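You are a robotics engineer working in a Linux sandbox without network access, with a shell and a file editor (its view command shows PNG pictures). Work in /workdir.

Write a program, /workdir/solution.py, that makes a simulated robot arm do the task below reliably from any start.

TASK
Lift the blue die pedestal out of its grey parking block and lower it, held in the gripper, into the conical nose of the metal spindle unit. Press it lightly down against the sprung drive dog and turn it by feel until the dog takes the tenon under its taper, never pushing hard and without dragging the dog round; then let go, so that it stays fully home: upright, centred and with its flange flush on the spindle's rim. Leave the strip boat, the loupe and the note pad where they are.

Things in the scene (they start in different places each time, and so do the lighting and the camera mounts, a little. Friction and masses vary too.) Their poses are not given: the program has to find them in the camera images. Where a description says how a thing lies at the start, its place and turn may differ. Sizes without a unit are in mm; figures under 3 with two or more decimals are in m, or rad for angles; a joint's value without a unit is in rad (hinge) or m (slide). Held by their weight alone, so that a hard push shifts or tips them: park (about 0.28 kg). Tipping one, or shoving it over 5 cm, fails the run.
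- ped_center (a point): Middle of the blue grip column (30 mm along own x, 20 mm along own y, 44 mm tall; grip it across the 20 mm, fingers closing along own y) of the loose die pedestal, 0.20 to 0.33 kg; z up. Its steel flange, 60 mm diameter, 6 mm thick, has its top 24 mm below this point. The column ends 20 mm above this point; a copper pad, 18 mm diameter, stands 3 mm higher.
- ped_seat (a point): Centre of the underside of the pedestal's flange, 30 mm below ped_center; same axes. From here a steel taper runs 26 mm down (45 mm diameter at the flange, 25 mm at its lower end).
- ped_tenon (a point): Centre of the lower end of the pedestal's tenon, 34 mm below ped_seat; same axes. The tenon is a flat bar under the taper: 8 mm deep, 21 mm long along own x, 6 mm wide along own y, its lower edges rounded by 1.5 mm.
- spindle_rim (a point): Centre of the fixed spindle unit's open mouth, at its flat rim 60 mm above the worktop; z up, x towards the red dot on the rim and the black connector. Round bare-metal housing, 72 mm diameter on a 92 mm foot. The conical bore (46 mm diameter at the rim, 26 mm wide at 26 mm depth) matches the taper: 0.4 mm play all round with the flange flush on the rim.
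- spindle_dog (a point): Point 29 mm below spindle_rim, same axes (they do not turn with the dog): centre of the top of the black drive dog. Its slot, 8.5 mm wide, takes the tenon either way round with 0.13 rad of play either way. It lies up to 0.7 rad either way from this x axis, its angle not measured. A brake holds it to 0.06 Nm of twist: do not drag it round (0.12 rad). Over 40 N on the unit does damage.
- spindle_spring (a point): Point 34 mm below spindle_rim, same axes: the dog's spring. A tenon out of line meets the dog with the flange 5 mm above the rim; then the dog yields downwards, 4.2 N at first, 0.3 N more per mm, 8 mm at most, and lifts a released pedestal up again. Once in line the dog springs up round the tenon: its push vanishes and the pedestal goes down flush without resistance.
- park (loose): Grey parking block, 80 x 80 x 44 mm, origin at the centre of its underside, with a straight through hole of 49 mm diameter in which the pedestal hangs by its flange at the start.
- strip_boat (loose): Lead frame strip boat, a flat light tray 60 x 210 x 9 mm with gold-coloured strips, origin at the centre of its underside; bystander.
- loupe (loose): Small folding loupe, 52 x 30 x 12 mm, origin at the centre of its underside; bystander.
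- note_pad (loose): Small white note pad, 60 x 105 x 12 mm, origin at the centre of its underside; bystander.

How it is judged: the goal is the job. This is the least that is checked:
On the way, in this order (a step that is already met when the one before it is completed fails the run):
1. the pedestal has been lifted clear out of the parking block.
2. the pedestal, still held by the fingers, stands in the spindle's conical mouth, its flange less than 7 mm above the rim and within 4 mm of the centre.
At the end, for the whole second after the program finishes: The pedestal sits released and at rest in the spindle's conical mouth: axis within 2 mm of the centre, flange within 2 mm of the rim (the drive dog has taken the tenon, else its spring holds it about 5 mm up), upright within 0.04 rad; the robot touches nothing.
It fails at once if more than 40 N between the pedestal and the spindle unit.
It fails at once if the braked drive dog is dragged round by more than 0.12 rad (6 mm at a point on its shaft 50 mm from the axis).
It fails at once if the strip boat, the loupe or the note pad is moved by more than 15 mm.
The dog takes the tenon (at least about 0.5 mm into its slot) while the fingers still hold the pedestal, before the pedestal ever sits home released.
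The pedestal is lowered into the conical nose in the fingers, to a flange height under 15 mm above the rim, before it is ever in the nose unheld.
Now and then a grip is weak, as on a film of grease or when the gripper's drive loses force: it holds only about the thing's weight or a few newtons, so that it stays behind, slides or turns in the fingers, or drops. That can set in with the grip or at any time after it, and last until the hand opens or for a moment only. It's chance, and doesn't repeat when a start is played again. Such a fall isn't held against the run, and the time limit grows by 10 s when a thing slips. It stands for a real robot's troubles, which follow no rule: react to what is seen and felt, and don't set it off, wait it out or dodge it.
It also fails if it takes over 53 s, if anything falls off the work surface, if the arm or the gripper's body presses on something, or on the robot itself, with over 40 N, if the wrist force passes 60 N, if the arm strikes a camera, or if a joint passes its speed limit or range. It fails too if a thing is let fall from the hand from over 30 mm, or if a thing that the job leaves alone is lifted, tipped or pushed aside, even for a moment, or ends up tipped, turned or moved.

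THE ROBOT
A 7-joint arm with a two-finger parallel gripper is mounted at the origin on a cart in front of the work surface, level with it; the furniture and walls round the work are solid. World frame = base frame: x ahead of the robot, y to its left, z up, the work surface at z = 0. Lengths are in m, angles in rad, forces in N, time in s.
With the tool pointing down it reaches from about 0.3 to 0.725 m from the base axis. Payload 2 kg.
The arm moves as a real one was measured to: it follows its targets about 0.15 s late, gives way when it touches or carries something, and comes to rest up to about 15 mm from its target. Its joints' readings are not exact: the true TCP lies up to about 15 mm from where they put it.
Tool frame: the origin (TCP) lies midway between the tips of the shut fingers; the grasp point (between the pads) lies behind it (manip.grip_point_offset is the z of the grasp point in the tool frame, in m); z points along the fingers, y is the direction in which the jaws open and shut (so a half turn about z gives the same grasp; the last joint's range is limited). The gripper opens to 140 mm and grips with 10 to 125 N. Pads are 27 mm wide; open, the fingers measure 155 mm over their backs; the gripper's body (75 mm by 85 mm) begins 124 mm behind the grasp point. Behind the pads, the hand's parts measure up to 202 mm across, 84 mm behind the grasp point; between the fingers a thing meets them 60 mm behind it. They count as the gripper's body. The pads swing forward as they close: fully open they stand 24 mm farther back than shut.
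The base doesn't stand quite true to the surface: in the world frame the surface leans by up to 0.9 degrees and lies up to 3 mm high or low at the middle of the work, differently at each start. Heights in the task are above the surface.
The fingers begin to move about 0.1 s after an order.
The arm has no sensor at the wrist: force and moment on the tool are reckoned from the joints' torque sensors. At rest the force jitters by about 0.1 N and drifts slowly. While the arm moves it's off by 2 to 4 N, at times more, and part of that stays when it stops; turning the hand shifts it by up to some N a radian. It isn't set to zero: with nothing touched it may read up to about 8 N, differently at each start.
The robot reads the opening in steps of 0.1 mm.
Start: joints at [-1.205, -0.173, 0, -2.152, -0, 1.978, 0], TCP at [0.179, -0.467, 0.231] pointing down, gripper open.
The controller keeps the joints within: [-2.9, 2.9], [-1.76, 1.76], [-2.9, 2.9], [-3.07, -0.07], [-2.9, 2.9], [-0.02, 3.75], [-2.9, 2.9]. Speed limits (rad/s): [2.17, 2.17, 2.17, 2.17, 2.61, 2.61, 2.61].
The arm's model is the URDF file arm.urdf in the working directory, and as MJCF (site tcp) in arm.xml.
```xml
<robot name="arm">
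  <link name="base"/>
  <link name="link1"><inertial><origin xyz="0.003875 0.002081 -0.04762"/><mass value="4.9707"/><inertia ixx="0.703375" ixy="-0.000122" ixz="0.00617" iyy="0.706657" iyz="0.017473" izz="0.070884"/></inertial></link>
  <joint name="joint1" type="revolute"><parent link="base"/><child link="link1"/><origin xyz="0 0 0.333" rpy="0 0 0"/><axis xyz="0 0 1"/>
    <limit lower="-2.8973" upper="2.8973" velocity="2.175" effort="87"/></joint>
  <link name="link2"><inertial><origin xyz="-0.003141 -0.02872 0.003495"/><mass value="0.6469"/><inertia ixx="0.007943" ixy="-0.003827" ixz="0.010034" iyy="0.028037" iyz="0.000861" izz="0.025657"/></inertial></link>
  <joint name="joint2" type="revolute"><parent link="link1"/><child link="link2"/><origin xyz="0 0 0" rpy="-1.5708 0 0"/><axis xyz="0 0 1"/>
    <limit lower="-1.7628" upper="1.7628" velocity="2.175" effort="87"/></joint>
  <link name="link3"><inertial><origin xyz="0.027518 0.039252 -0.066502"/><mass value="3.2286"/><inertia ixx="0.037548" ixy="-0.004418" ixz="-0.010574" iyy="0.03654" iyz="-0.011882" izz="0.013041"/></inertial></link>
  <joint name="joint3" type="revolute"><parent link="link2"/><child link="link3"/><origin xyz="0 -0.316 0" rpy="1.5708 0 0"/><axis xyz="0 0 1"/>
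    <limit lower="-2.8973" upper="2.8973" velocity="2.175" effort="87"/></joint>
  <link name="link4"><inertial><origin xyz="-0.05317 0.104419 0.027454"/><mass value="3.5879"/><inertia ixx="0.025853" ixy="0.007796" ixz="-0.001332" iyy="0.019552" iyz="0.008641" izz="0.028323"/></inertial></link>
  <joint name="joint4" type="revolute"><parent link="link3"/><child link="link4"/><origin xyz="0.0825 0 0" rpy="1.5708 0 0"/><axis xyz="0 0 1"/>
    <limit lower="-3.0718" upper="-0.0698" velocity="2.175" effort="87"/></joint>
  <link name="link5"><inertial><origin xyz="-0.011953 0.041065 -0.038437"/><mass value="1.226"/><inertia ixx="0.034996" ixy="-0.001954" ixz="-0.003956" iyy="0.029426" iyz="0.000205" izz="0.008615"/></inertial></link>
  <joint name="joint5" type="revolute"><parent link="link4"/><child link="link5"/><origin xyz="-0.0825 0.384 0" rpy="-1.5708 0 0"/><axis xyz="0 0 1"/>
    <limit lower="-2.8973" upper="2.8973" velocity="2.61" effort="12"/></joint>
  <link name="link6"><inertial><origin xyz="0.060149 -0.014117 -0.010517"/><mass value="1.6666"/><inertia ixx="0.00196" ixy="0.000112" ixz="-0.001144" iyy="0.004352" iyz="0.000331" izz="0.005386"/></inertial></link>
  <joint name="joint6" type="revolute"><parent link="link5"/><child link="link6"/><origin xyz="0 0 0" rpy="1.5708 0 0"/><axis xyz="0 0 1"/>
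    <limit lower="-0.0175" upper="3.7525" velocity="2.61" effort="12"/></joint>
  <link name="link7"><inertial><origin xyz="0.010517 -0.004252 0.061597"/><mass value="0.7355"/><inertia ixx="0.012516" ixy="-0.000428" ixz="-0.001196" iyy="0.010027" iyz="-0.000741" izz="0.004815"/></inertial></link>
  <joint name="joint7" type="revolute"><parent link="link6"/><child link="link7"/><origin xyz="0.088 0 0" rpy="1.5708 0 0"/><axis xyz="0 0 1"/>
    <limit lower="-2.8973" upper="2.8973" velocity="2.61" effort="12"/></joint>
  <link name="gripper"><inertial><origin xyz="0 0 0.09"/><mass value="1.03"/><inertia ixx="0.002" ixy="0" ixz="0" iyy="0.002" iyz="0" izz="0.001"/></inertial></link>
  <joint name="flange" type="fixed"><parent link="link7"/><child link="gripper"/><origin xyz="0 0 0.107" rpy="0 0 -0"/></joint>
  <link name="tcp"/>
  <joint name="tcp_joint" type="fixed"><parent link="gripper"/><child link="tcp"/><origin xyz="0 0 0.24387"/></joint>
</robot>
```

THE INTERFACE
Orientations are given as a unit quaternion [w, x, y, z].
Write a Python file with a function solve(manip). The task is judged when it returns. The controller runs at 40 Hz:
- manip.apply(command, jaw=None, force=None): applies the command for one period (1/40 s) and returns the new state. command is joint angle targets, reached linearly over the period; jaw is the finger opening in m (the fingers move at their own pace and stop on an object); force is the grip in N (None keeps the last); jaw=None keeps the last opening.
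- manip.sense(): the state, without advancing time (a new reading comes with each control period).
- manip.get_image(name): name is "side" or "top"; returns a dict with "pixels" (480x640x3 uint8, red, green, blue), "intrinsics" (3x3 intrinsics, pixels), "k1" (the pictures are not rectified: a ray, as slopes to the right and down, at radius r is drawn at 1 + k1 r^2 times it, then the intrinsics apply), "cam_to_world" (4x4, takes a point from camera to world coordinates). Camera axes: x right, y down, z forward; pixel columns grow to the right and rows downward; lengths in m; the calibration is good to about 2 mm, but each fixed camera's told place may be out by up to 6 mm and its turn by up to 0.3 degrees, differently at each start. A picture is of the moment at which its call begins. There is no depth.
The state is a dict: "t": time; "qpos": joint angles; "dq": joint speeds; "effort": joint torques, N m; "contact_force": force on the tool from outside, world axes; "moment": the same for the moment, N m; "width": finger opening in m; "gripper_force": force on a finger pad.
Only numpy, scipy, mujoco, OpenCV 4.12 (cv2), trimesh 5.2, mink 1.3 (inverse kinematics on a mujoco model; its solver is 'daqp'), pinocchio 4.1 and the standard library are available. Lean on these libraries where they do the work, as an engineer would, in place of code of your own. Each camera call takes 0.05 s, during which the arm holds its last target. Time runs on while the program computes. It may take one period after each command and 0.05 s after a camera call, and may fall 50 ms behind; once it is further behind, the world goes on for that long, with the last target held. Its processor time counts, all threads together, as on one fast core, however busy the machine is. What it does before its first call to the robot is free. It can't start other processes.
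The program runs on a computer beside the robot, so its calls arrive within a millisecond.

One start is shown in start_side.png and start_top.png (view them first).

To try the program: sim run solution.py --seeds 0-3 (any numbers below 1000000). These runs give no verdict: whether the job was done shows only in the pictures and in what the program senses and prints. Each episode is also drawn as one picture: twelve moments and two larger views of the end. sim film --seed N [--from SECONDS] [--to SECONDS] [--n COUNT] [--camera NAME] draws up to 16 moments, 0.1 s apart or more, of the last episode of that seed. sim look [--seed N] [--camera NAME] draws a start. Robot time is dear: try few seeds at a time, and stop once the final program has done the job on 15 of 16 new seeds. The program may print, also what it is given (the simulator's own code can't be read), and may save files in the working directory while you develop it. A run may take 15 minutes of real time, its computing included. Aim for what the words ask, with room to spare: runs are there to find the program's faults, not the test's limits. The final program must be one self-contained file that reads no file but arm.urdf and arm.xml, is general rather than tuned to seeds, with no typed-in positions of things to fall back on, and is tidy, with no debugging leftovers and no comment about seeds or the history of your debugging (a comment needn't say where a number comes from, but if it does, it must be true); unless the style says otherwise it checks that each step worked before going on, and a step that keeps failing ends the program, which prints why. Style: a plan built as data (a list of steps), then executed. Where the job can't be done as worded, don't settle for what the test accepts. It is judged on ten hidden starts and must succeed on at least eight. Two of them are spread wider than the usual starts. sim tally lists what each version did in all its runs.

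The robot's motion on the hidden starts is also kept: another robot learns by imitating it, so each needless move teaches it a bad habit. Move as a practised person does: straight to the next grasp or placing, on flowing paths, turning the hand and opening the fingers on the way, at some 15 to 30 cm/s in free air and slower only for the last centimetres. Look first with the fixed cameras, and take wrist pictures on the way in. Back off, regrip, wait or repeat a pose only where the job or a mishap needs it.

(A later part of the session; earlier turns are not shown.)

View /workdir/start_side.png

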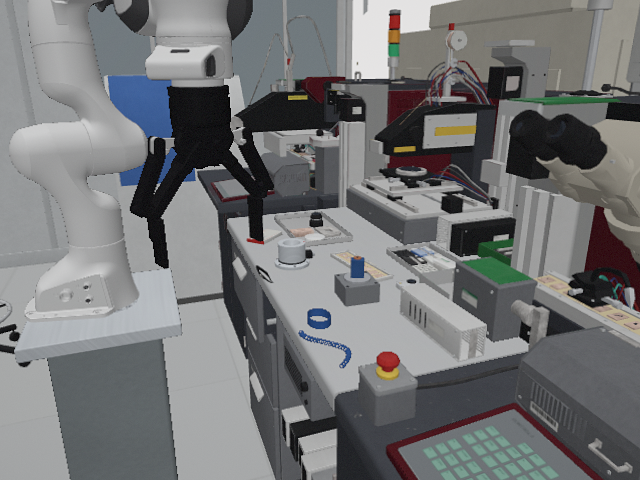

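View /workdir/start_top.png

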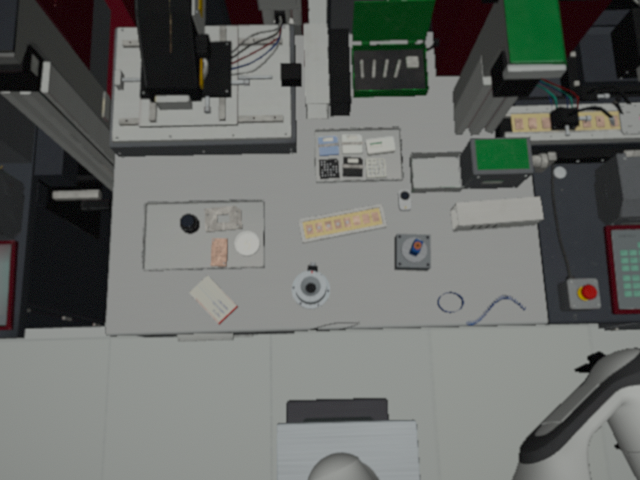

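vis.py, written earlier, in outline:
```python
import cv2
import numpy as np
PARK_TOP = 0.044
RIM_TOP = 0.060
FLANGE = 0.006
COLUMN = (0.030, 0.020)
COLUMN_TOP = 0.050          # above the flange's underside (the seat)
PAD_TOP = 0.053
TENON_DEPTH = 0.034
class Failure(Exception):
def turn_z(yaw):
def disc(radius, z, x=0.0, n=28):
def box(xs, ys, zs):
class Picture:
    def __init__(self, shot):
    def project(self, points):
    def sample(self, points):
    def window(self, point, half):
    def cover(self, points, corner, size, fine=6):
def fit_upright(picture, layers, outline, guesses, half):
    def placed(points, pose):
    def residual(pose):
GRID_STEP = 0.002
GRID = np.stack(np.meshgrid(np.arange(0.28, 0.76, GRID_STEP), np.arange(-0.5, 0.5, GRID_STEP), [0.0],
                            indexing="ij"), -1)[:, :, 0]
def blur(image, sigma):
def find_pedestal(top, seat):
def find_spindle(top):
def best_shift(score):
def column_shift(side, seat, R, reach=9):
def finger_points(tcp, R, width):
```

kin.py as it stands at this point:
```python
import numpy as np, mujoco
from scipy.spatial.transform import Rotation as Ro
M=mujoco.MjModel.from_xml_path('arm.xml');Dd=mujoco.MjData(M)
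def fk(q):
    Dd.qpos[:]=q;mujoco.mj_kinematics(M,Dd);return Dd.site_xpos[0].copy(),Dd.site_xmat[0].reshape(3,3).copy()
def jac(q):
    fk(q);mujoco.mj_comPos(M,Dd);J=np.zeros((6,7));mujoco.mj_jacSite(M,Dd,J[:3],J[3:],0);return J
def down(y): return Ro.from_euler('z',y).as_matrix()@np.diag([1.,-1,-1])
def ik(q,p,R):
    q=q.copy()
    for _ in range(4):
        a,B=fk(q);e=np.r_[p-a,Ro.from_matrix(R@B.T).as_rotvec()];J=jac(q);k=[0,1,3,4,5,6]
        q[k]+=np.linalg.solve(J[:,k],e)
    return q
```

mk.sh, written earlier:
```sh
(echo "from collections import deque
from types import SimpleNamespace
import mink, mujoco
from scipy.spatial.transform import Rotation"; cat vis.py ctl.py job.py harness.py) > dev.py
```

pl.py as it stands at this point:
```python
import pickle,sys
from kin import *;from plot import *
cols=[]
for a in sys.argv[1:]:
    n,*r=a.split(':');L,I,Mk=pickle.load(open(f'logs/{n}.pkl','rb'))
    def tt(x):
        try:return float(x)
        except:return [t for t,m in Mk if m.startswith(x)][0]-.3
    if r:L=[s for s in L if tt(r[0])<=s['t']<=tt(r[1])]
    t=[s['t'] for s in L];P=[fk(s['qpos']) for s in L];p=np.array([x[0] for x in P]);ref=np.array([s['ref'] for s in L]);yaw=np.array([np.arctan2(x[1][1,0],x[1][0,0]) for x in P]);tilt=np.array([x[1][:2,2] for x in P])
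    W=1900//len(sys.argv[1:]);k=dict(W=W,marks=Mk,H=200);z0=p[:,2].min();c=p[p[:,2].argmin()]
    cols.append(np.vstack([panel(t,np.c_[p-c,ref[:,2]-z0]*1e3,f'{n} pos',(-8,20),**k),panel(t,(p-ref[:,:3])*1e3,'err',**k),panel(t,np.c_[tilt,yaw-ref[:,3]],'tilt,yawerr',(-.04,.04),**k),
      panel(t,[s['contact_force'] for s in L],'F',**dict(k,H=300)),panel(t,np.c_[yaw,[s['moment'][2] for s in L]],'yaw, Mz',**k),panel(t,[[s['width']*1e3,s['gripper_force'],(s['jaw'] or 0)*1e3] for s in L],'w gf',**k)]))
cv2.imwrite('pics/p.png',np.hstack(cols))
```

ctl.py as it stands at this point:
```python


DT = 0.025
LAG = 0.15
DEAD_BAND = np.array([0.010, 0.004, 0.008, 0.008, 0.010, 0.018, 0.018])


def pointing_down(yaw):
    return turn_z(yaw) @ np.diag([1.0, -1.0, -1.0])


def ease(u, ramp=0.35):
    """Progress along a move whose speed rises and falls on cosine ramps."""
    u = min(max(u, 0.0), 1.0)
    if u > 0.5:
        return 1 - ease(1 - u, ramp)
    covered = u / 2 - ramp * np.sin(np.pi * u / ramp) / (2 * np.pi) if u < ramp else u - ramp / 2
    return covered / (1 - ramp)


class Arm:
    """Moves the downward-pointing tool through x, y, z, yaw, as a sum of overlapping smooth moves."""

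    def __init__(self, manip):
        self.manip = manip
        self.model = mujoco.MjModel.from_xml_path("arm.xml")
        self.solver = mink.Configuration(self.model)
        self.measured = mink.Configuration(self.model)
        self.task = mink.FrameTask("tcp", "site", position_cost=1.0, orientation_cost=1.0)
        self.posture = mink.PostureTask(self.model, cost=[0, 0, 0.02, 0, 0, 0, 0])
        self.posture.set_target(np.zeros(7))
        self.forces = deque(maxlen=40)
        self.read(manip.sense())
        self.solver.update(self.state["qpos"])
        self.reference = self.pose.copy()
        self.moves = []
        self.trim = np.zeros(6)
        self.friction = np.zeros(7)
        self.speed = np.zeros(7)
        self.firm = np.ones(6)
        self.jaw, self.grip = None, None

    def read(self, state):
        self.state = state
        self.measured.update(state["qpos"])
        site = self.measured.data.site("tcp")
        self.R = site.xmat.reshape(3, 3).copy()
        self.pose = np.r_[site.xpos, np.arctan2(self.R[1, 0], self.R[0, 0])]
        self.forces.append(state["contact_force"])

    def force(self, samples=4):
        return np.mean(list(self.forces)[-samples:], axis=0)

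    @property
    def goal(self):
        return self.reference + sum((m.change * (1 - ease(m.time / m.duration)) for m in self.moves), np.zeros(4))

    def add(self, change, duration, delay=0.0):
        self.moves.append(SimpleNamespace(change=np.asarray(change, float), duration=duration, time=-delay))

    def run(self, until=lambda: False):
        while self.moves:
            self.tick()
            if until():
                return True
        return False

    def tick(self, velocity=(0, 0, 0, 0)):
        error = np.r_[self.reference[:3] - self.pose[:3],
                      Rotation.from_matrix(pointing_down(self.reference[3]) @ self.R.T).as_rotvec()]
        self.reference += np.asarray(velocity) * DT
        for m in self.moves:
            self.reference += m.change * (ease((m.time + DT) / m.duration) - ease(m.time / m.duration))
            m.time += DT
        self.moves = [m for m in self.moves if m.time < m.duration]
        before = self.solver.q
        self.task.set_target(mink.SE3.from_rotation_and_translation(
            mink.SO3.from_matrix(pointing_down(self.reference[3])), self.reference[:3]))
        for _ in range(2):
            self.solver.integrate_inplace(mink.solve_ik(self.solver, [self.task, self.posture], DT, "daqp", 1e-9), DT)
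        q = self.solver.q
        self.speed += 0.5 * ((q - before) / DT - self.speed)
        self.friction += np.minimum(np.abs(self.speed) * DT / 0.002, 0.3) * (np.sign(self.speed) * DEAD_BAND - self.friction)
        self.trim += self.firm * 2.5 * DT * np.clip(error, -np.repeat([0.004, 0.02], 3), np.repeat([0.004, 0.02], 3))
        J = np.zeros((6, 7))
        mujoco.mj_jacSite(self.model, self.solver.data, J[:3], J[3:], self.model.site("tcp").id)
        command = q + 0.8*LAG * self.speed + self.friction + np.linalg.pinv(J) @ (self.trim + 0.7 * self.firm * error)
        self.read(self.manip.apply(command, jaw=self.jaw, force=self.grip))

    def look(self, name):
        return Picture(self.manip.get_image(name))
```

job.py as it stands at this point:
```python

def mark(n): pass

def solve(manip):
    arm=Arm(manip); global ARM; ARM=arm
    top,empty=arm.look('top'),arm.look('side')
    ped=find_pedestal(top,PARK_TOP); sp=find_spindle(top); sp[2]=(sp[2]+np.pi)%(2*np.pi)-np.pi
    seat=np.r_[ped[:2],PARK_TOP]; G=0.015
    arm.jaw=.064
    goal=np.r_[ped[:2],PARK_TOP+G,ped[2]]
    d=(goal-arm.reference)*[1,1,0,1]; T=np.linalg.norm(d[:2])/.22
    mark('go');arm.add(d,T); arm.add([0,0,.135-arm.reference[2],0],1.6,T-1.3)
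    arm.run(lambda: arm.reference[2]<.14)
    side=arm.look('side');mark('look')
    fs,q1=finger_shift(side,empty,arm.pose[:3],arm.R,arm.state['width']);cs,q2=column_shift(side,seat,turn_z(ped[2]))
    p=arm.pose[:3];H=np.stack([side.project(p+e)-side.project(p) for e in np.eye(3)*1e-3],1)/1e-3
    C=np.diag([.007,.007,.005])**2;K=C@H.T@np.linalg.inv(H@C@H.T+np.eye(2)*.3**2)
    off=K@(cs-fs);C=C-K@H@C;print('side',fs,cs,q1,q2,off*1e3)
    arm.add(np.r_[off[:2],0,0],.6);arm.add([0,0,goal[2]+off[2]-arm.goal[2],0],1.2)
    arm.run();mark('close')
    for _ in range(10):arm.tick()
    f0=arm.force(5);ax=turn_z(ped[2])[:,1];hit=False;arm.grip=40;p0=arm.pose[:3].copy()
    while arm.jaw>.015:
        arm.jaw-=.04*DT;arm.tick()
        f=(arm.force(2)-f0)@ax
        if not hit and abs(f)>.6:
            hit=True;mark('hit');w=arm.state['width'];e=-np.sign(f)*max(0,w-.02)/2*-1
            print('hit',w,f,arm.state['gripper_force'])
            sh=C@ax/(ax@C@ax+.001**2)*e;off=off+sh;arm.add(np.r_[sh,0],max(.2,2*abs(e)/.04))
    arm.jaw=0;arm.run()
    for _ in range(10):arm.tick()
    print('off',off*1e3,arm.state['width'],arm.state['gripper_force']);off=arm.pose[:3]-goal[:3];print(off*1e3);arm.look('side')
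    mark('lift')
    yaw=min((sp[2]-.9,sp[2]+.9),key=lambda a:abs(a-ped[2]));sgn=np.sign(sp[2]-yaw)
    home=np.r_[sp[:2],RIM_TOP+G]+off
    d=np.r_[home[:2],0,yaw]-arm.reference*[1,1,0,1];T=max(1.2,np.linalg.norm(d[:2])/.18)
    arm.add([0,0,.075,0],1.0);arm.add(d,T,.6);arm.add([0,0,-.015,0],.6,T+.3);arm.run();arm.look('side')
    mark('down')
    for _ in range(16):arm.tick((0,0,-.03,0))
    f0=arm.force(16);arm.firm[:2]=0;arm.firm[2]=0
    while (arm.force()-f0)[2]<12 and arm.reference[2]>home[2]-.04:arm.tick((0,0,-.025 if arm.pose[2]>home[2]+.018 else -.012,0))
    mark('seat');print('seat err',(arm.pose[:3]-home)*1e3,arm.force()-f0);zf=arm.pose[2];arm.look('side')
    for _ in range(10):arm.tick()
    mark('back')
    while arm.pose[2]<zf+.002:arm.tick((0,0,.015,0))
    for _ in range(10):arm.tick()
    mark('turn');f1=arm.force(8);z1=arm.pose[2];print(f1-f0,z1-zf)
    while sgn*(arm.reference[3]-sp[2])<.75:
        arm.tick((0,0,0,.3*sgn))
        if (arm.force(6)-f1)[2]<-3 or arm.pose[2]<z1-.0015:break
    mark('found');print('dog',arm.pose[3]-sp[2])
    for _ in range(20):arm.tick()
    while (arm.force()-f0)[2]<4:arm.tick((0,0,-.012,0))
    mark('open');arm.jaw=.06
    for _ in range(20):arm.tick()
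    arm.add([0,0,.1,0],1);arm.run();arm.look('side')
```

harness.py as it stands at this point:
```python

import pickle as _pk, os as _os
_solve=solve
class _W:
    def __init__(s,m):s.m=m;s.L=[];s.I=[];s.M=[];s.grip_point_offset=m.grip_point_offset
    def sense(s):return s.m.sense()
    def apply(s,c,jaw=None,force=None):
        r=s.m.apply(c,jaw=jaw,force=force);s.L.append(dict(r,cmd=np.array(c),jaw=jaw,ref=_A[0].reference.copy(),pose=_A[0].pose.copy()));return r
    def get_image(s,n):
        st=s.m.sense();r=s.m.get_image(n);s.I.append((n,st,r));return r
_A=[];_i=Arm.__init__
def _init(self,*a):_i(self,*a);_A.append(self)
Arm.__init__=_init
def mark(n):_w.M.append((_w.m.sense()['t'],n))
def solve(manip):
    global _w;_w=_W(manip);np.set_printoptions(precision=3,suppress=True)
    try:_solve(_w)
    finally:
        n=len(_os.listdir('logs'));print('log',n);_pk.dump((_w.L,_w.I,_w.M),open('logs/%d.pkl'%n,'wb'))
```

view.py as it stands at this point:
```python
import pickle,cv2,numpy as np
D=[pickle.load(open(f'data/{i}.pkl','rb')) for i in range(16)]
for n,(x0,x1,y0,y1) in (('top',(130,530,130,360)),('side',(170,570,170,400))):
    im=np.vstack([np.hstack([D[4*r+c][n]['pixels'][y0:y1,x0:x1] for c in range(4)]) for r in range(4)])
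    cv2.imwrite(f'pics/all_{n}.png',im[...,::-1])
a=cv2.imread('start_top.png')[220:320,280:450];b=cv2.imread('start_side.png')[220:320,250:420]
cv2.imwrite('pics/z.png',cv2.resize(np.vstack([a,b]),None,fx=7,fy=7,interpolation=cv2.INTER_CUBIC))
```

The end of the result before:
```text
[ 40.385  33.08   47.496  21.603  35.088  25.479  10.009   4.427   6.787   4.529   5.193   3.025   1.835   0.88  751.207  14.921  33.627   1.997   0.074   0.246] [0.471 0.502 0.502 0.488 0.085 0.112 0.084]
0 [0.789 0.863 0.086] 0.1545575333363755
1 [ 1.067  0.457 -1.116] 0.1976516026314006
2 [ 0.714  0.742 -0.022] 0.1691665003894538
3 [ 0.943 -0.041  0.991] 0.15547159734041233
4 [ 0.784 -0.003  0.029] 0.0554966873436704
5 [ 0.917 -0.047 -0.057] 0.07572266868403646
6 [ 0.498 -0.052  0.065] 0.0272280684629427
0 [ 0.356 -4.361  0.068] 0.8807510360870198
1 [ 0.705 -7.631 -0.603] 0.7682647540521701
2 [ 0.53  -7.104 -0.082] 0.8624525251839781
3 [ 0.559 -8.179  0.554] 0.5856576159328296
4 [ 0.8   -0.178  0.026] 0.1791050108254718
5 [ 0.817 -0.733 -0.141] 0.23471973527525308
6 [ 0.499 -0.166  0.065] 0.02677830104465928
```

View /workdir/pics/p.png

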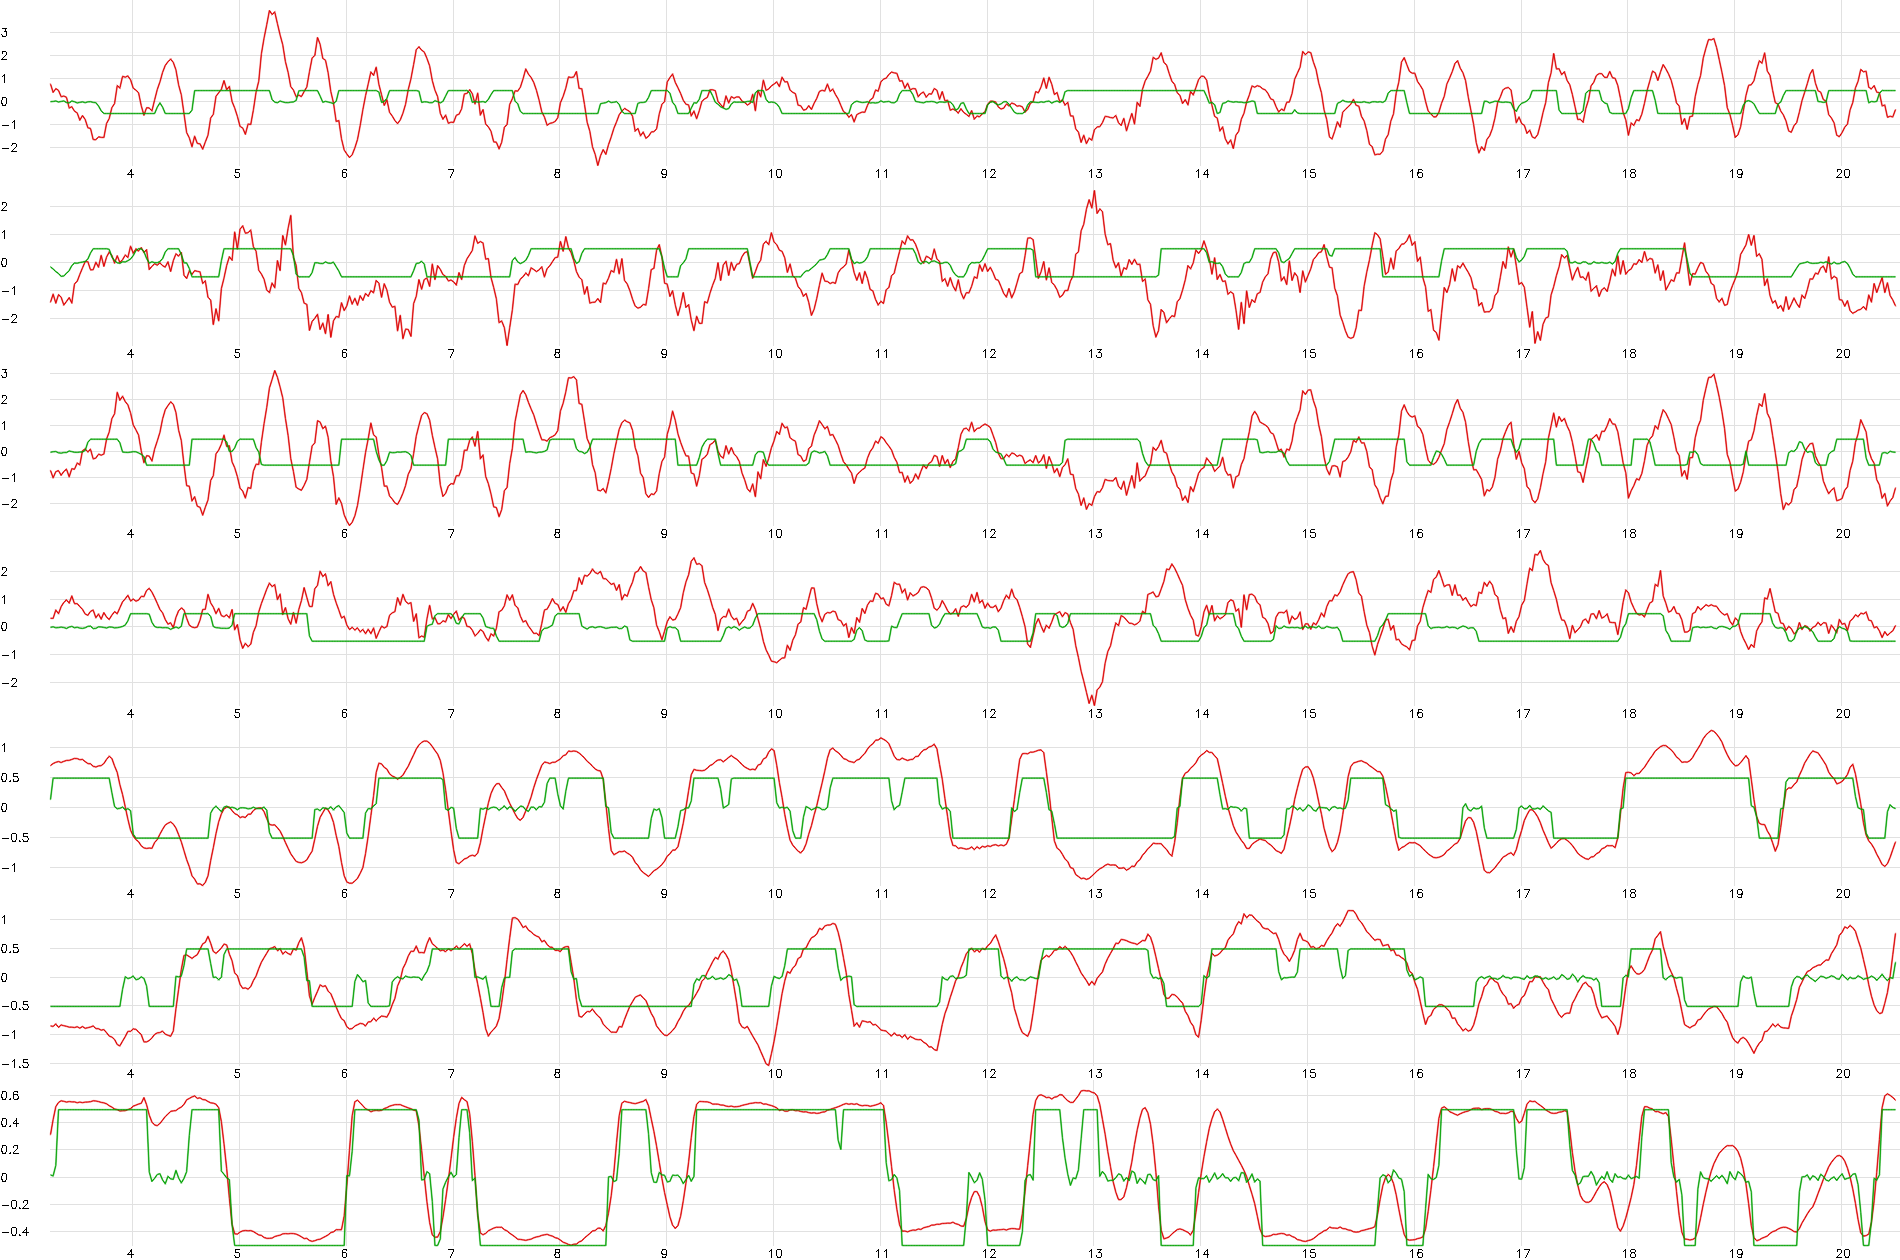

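```bash
cd /workdir; python3 - <<'E'
import pickle,numpy as np
np.set_printoptions(precision=2,suppress=True,linewidth=200)
for n in (0,1):
    L=pickle.load(open(f'logs/{n}.pkl','rb'))[0]
    print(np.array([[s['width']*1e3,s['gripper_force']] for s in L if .019<s['width']<.062 and 3<s['t']<8]).T)
E
cat > ctl.py <<'E'


DT = 0.025
# The arm's drive, as identified from free motion: springs and dampers at the joints and at the
# flange, dry friction in the joints, and orders that act three periods late.
JOINT_SPRING = np.array([40.0, 30, 50, 25, 35, 25, 10])
JOINT_DAMPER = np.array([4.0, 6, 5, 5, 3, 2, 1])
FLANGE_SPRING = np.repeat([750.0, 15.0], 3)
FLANGE_DAMPER = np.repeat([37.0, 2.0], 3)
FRICTION = np.array([0.8, 1.05, 0.7, 0.95, 0.8, 0.9, 0.5])
DELAY = 3
EXCESS_WEIGHT = 2.0


def pointing_down(yaw):
    return turn_z(yaw) @ np.diag([1.0, -1.0, -1.0])


def ease(u, ramp=0.4):
    """Progress along a move whose speed rises and falls on cosine ramps."""
    u = min(max(u, 0.0), 1.0)
    if u > 0.5:
        return 1 - ease(1 - u, ramp)
    covered = u / 2 - ramp * np.sin(np.pi * u / ramp) / (2 * np.pi) if u < ramp else u - ramp / 2
    return covered / (1 - ramp)


class Arm:
    """Moves the downward-pointing tool through x, y, z, yaw, as a sum of overlapping smooth moves."""

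    def __init__(self, manip):
        self.manip = manip
        self.model = mujoco.MjModel.from_xml_path("arm.xml")
        self.solver = mink.Configuration(self.model)
        self.measured = mink.Configuration(self.model)
        self.task = mink.FrameTask("tcp", "site", position_cost=1.0, orientation_cost=1.0)
        self.posture = mink.PostureTask(self.model, cost=[0, 0, 0.02, 0, 0, 0, 0])
        self.posture.set_target(np.zeros(7))
        self.forces = deque(maxlen=40)
        self.read(manip.sense())
        self.solver.update(self.state["qpos"])
        self.reference = self.pose.copy()
        self.ordered = deque([self.pose.copy()] * (DELAY + 1), maxlen=DELAY + 1)
        self.moves = []
        self.drift = np.zeros(4)
        self.trim = np.zeros(6)
        self.firm = np.ones(6)
        self.speed, self.accel, self.sliding = np.zeros((3, 7))
        self.load = 0.0
        self.jaw, self.grip = None, None

    def read(self, state):
        self.state = state
        self.measured.update(state["qpos"])
        site = self.measured.data.site("tcp")
        self.R = site.xmat.reshape(3, 3).copy()
        self.pose = np.r_[site.xpos, np.arctan2(self.R[1, 0], self.R[0, 0])]
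        self.forces.append(state["contact_force"])

    def force(self, samples=4):
        return np.mean(list(self.forces)[-samples:], axis=0)

    @property
    def goal(self):
        return self.reference + sum((m.change * (1 - ease(m.time / m.duration)) for m in self.moves), np.zeros(4))

    def add(self, change, duration, delay=0.0):
        self.moves.append(SimpleNamespace(change=np.asarray(change, float), duration=duration, time=-delay))

    def run(self, until=lambda: False):
        while self.moves:
            self.tick()
            if until():
                return True
        return False

    def tick(self, velocity=(0, 0, 0, 0)):
        due = self.ordered[0]
        error = np.r_[due[:3] - self.pose[:3], Rotation.from_matrix(pointing_down(due[3]) @ self.R.T).as_rotvec()]
        self.drift += 0.3 * (velocity - self.drift)
        self.reference += self.drift * DT
        for m in self.moves:
            self.reference += m.change * (ease((m.time + DT) / m.duration) - ease(m.time / m.duration))
            m.time += DT
        self.moves = [m for m in self.moves if m.time < m.duration]
        self.ordered.append(self.reference.copy())
        before = self.solver.q
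        self.task.set_target(mink.SE3.from_rotation_and_translation(
            mink.SO3.from_matrix(pointing_down(self.reference[3])), self.reference[:3]))
        for _ in range(2):
            self.solver.integrate_inplace(mink.solve_ik(self.solver, [self.task, self.posture], DT, "daqp", 1e-9), DT)
        q, data = self.solver.q, self.solver.data
        speed = (q - before) / DT
        self.accel += 0.6 * (np.clip((speed - self.speed) / DT, -5, 5) - self.accel)
        self.speed = speed
        self.sliding += 0.4 * (np.clip(speed / 0.004, -1, 1) - self.sliding)
        J, flange, inertial = np.zeros((6, 7)), np.zeros((6, 7)), np.zeros(7)
        mujoco.mj_jacSite(self.model, data, J[:3], J[3:], self.model.site("tcp").id)
        mujoco.mj_jacBody(self.model, data, flange[:3], flange[3:], self.model.body("gripper").id)
        mujoco.mj_makeM(self.model, data)
        mujoco.mj_mulM(self.model, data, inertial, self.accel)
        spring = np.diag(JOINT_SPRING) + flange.T * FLANGE_SPRING @ flange
        damper = np.diag(JOINT_DAMPER) + flange.T * FLANGE_DAMPER @ flange
        torque = inertial + damper @ speed + 0.9 * FRICTION * self.sliding + J[2] * (EXCESS_WEIGHT + self.load)
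        cap = np.repeat([0.003, 0.015], 3)
        self.trim += 2.0 * DT * self.firm * np.abs(self.sliding).max() * np.clip(error, -cap, cap)
        command = q + np.linalg.solve(spring, torque) + np.linalg.pinv(J) @ self.trim
        self.read(self.manip.apply(command, jaw=self.jaw, force=self.grip))

    def look(self, name):
        return Picture(self.manip.get_image(name))
E
python3 - <<'E'
s=open('/workdir/job.py').read()
s=s.replace("arm.reference[2]<.14)","arm.reference[2]<.1355)").replace("for _ in range(10):arm.tick()\n    f0=arm.force(5)","for _ in range(12):arm.tick()\n    f0=arm.force(4)")
s=s.replace("mark('lift')","mark('lift');arm.load=2.6")
open('/workdir/job.py','w').write(s)
s=open('/workdir/harness.py').read().replace("_A[0].reference.copy()","_A[0].ordered[0].copy()");open('/workdir/harness.py','w').write(s)
E
sh mk.sh; sim run dev.py --seeds 0-1; python3 pl.py 2 3
```

View /workdir/pics/p.png

```text
[[61.18 60.26 59.21 58.16 57.25 56.2  55.15 54.23 53.19 52.27 51.22 50.17 49.26 48.21 47.16 46.24 45.2  44.15 43.23 42.18 41.27 40.22 39.17 38.25 37.2  36.16 35.24 34.19 33.27 32.23 31.18 30.26
  29.21 28.17 27.25 26.2  25.28 24.24 23.19 22.27 21.22 20.31 19.65]
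 [ 0.    0.    0.    0.    0.    0.    0.    0.    0.    0.    0.    0.    0.    0.    0.    0.    0.    0.    0.    0.    0.    0.    0.    0.    0.    0.    0.    0.    0.    0.    0.39  0.02
   0.8   0.33  0.41  0.36  0.39  0.4   0.    0.34  0.41  2.41 12.37]]
[[61.18 60.26 59.21 58.16 57.25 56.2  55.15 54.23 53.19 52.27 51.22 50.17 49.26 48.21 47.16 46.24 45.2  44.15 43.23 42.18 41.27 40.22 39.17 38.25 37.2  36.29 35.24 34.19 33.27 32.23 31.18 30.26
  29.21 28.17 27.25 26.2  25.28 24.24 23.19 22.27 21.22 20.17 19.52]
 [ 0.    0.    0.    0.    0.    0.    0.    0.    0.    0.    0.    0.    0.    0.    0.    0.    0.    0.    0.    0.37  0.    0.    0.06  0.03  0.05  0.55  0.3   0.34  0.27  0.38  0.32  0.3
   0.3   0.32  0.34  0.35  0.38  0.42  0.45  0.51  0.48  0.44 11.91]]
seed 0: ran (22.55 s)
  peaks (forces smoothed over 0.04 s; joint_speed as a share of its limit): {'wrist_N': 11.03, 'joint_speed': 0.48}
  printed:
    ped 489.0 [0.45  0.165 0.437] 0.07
       sp [ 38161. 514250.] [ 0.49  -0.114] 5.93 [ 0.491 -0.114  5.997] 0.045
    side [-2.651  2.239] [-2.276 -0.693] 0.50332713 0.9235304 [2.364 3.09  7.012]
    hit 0.031178000000000004 -0.9730868758000891 0.672835037112236
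    off [ 0.559 -3.684  8.805] 0.018733000000000003 39.10266995429993
    [ 1.054 -3.076  8.443]
    seat err [ 0.093 -2.821 -1.985] [-2.041  0.667 12.13 ]
    [-1.873  1.712  4.109] 0.003329272617605239
    dog -0.516157362963516
    log 3
seed 1: ran (20.62 s, 0.17 s of it while the program computed)
  peaks (forces smoothed over 0.04 s; joint_speed as a share of its limit): {'wrist_N': 13.05, 'joint_speed': 0.39}
  printed:
    ped 446.0 [ 0.507 -0.052 -0.201] 0.073
       sp [ 13761. 604687.] [0.52  0.086] 0.26 [0.52  0.086 0.285] 0.038
    side [-0.165  2.706] [4.406 1.691] 0.78171366 0.94750243 [10.508 -2.601  1.812]
    hit 0.045195000000000006 -1.1145712115562822 0.15983937308192253
    off [  6.207 -14.261   5.974] 0.018733000000000003 39.33031976222992
    [  7.392 -14.364   5.66 ]
    seat err [ 2.137 -0.314 -0.317] [-0.591 -0.13  12.245]
    [ 1.159 -1.905  3.527] 0.003256422955760785
    dog 0.21556908411807507
    log 2
seed 0 drawn, picture: /workdir/pics/film_25_0.png
seed 1 drawn, picture: /workdir/pics/film_25_1.png
2 run
```

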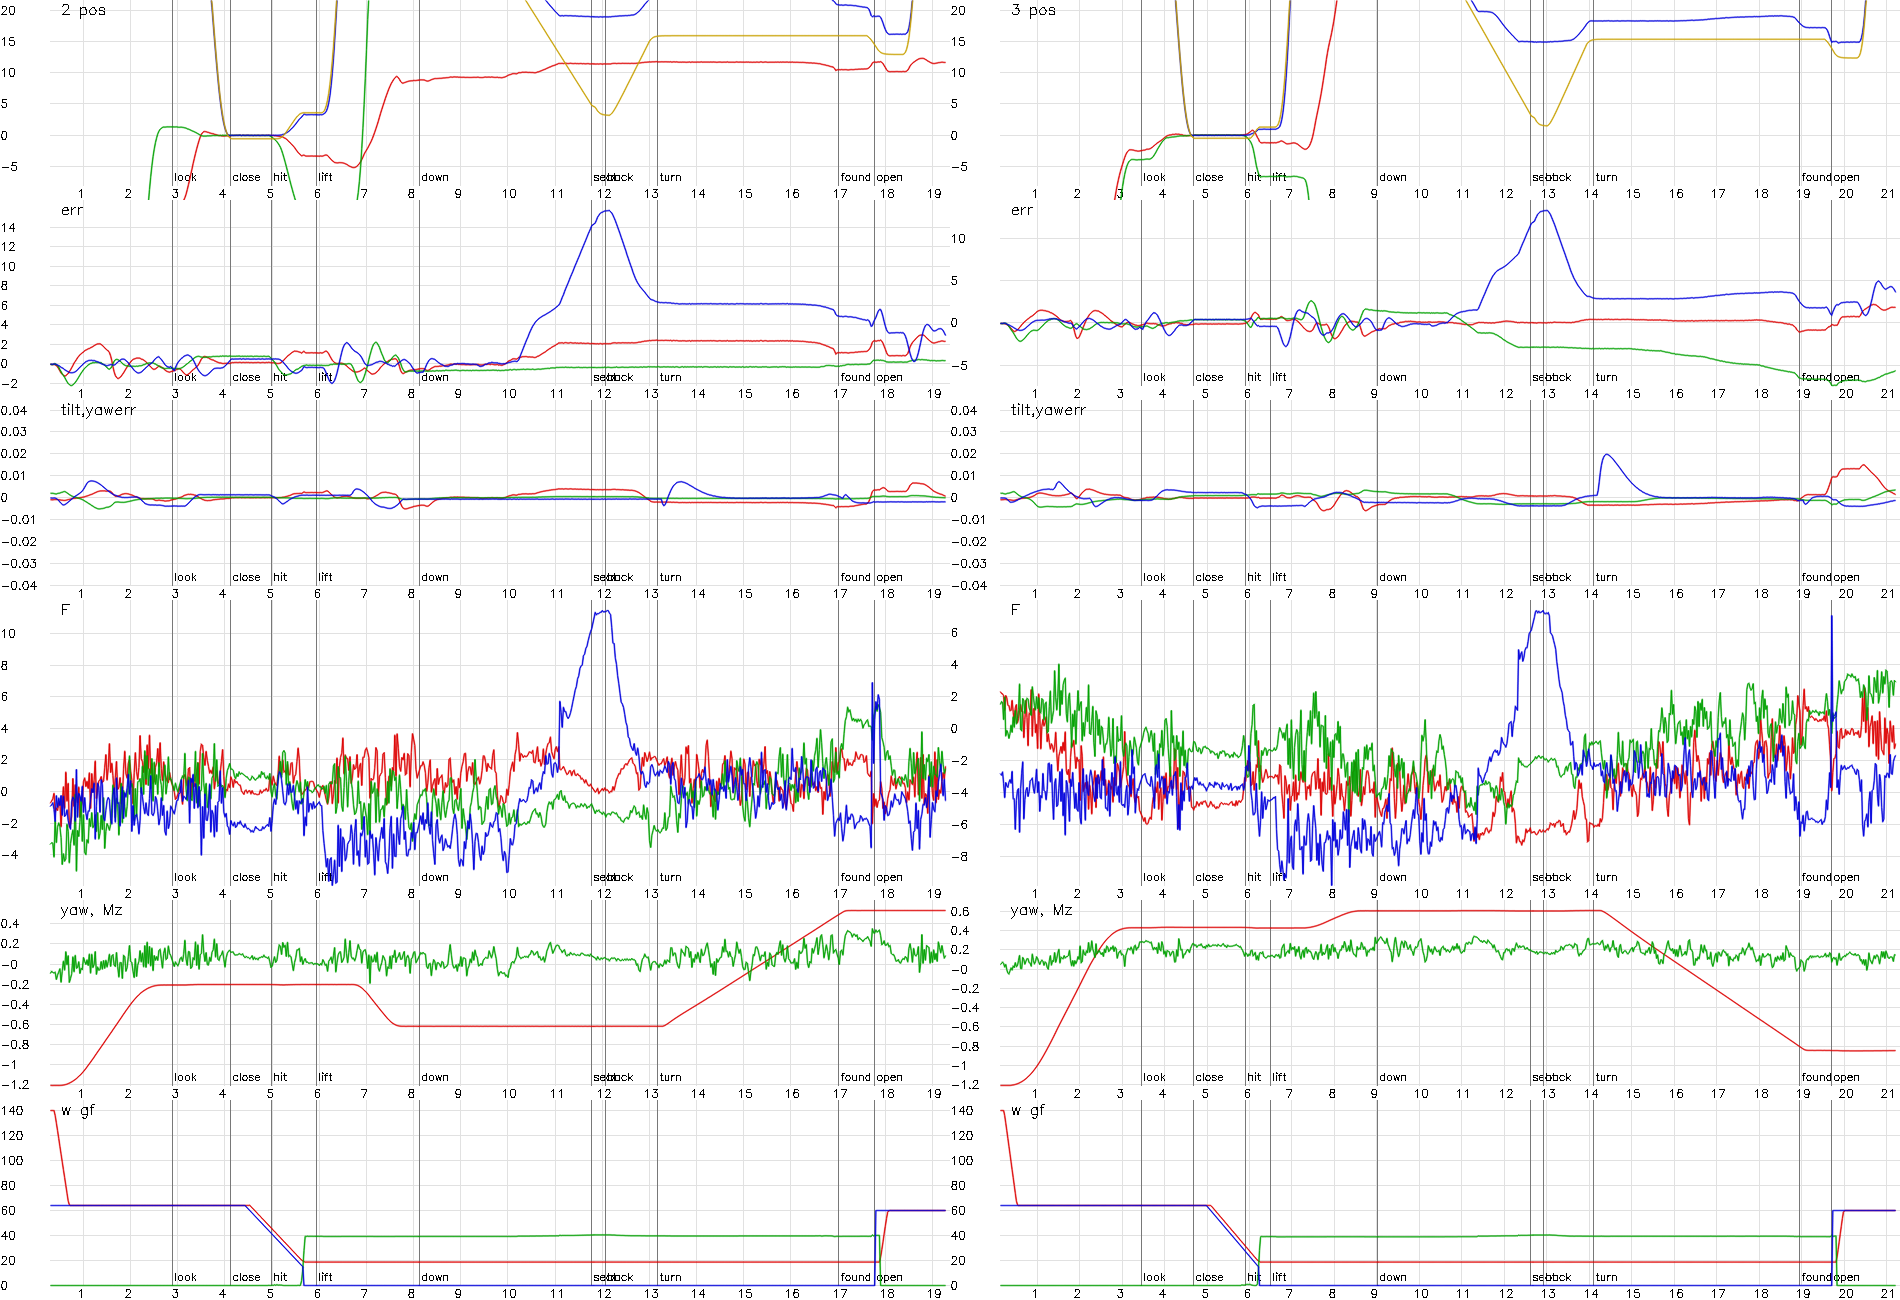

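```bash
cd /workdir; sed -i "s/z0=p\[:,2\].min();c=p\[p\[:,2\].argmin()\]/z0=p[:,2].min();c=p[p[:,2].argmin()]/; s/(-8,20)/(-6,12)/" pl.py; python3 pl.py 2:down:19 3:down:21
```

View /workdir/pics/p.png

View /workdir/pics/film_25_1.png

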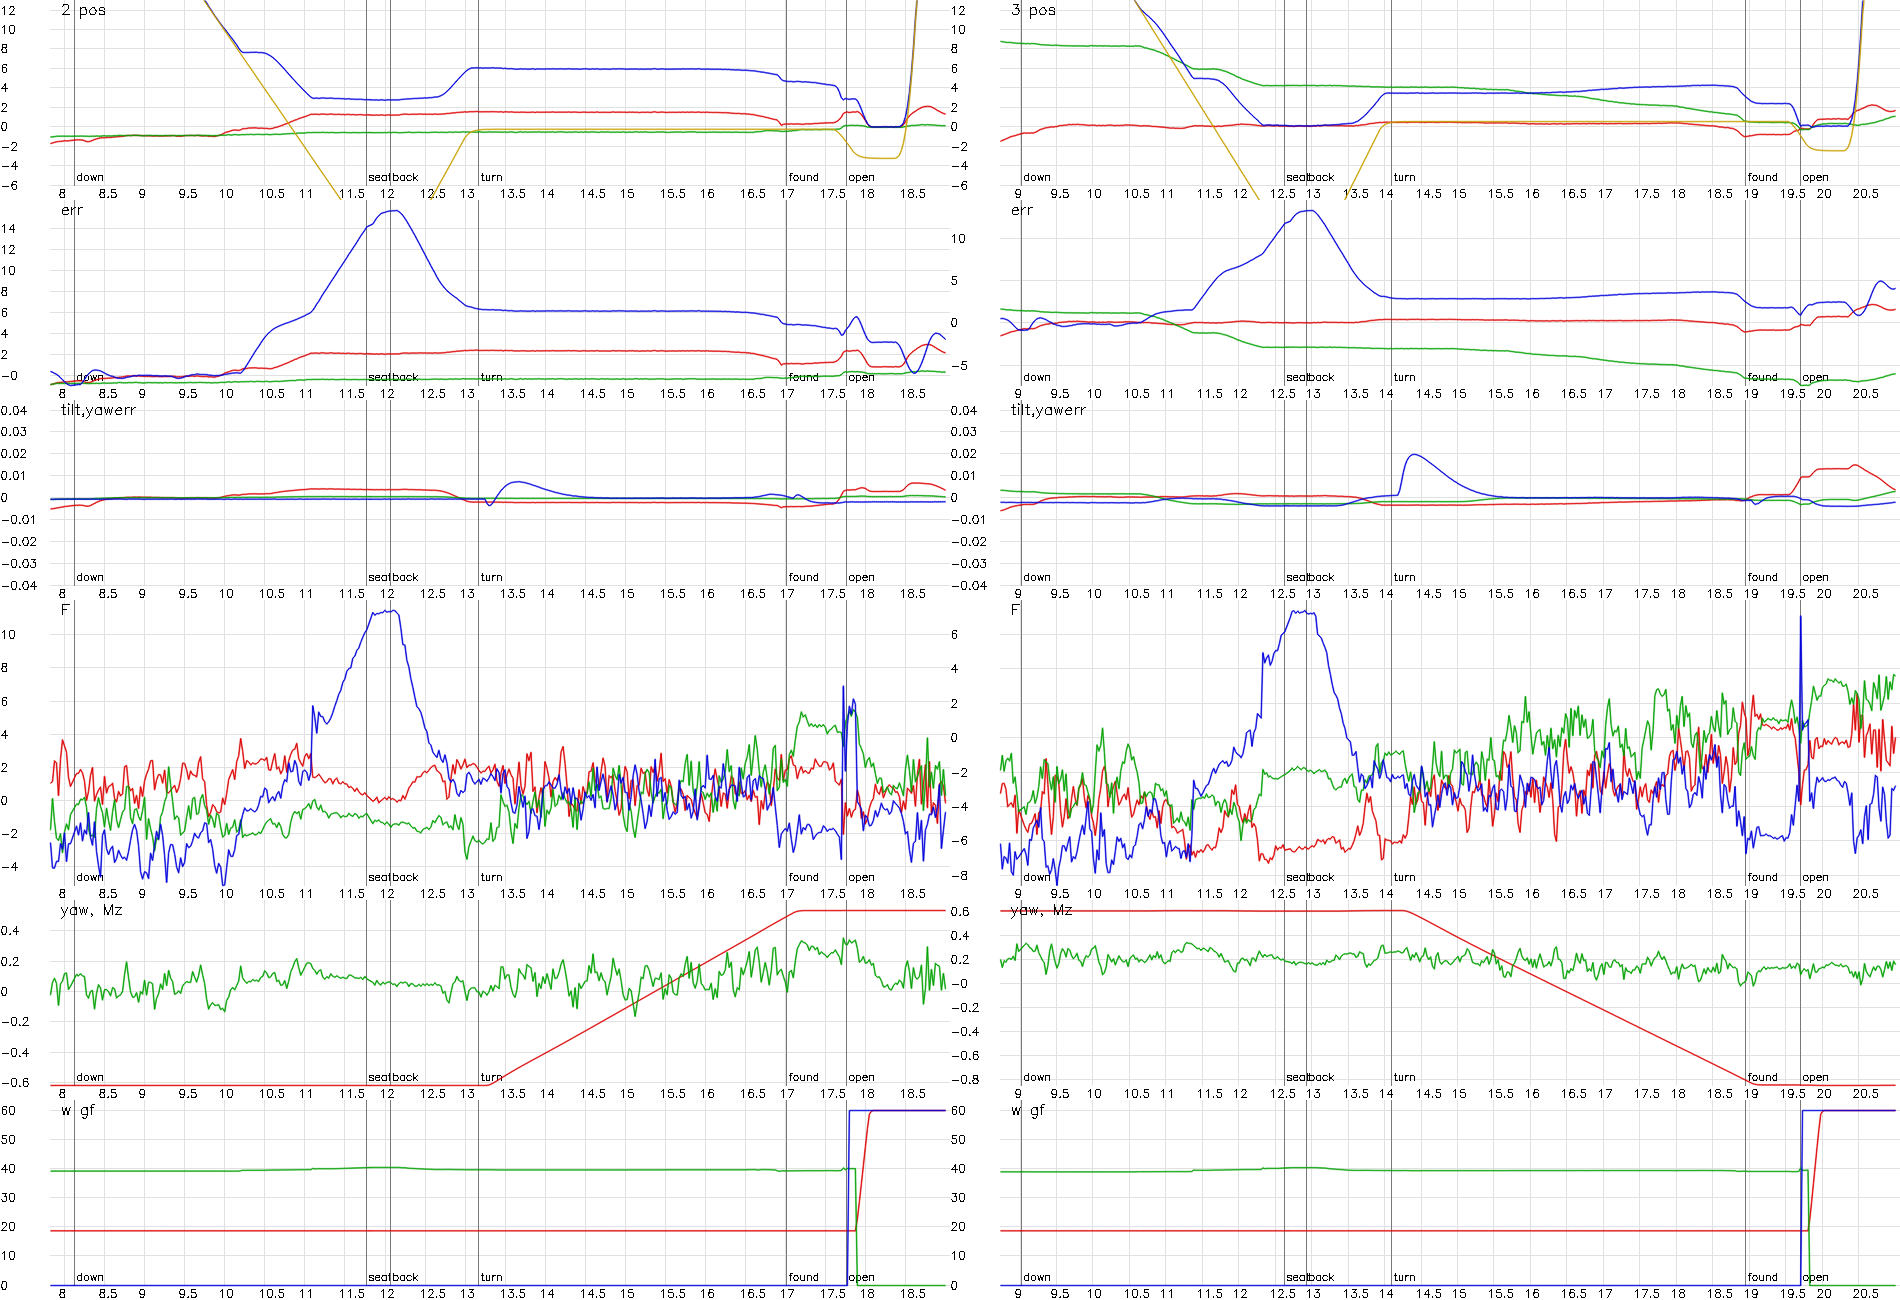

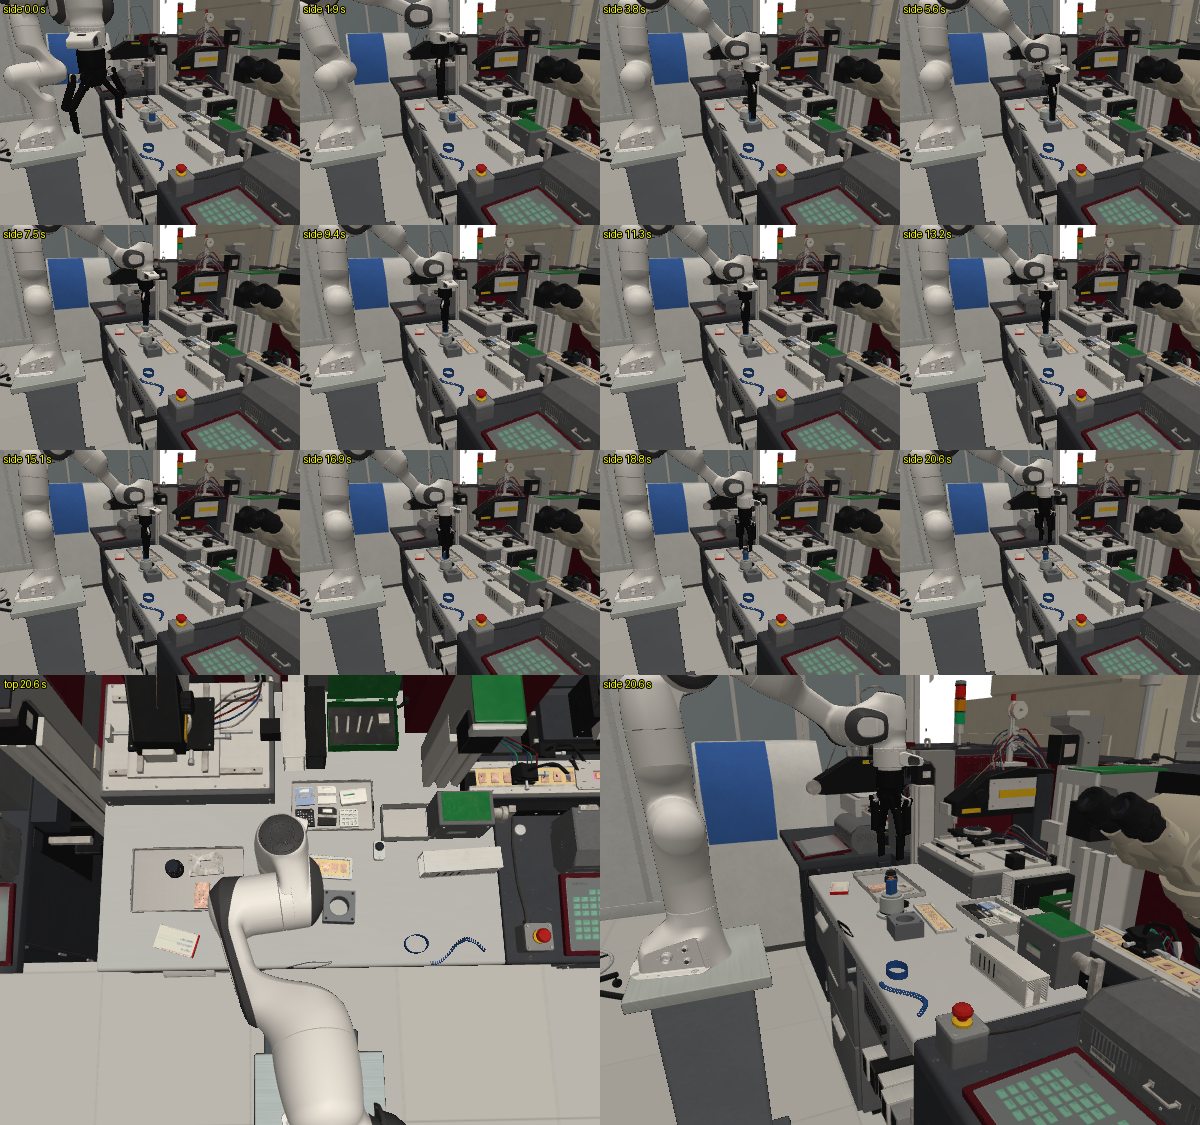

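```bash
cd /workdir; cat > sv.py <<'E'
from vis import *
import pickle,sys
from kin import fk
rows=[]
for n in sys.argv[1:]:
    L,I,Mk=pickle.load(open(f'logs/{n}.pkl','rb'));row=[]
    for nm,s,sd in [x for x in I[2:] if x[0]=='side'][:6]:
        sd=Picture(sd);tcp,R=fk(s['qpos']);cn,w=sd.window(tcp-[0,0,.015],26);w=cv2.resize(w,None,fx=6,fy=6,interpolation=cv2.INTER_NEAREST).astype(np.uint8);cv2.putText(w,'%s %.1f'%(n,s['t']),(0,15),0,.5,(255,0,0));row.append(w)
    rows.append(np.hstack(row+[row[0]*0]*(6-len(row))))
cv2.imwrite('pics/z.png',np.vstack(rows)[...,::-1])
E
python3 sv.py 2 3
```

View /workdir/pics/z.png

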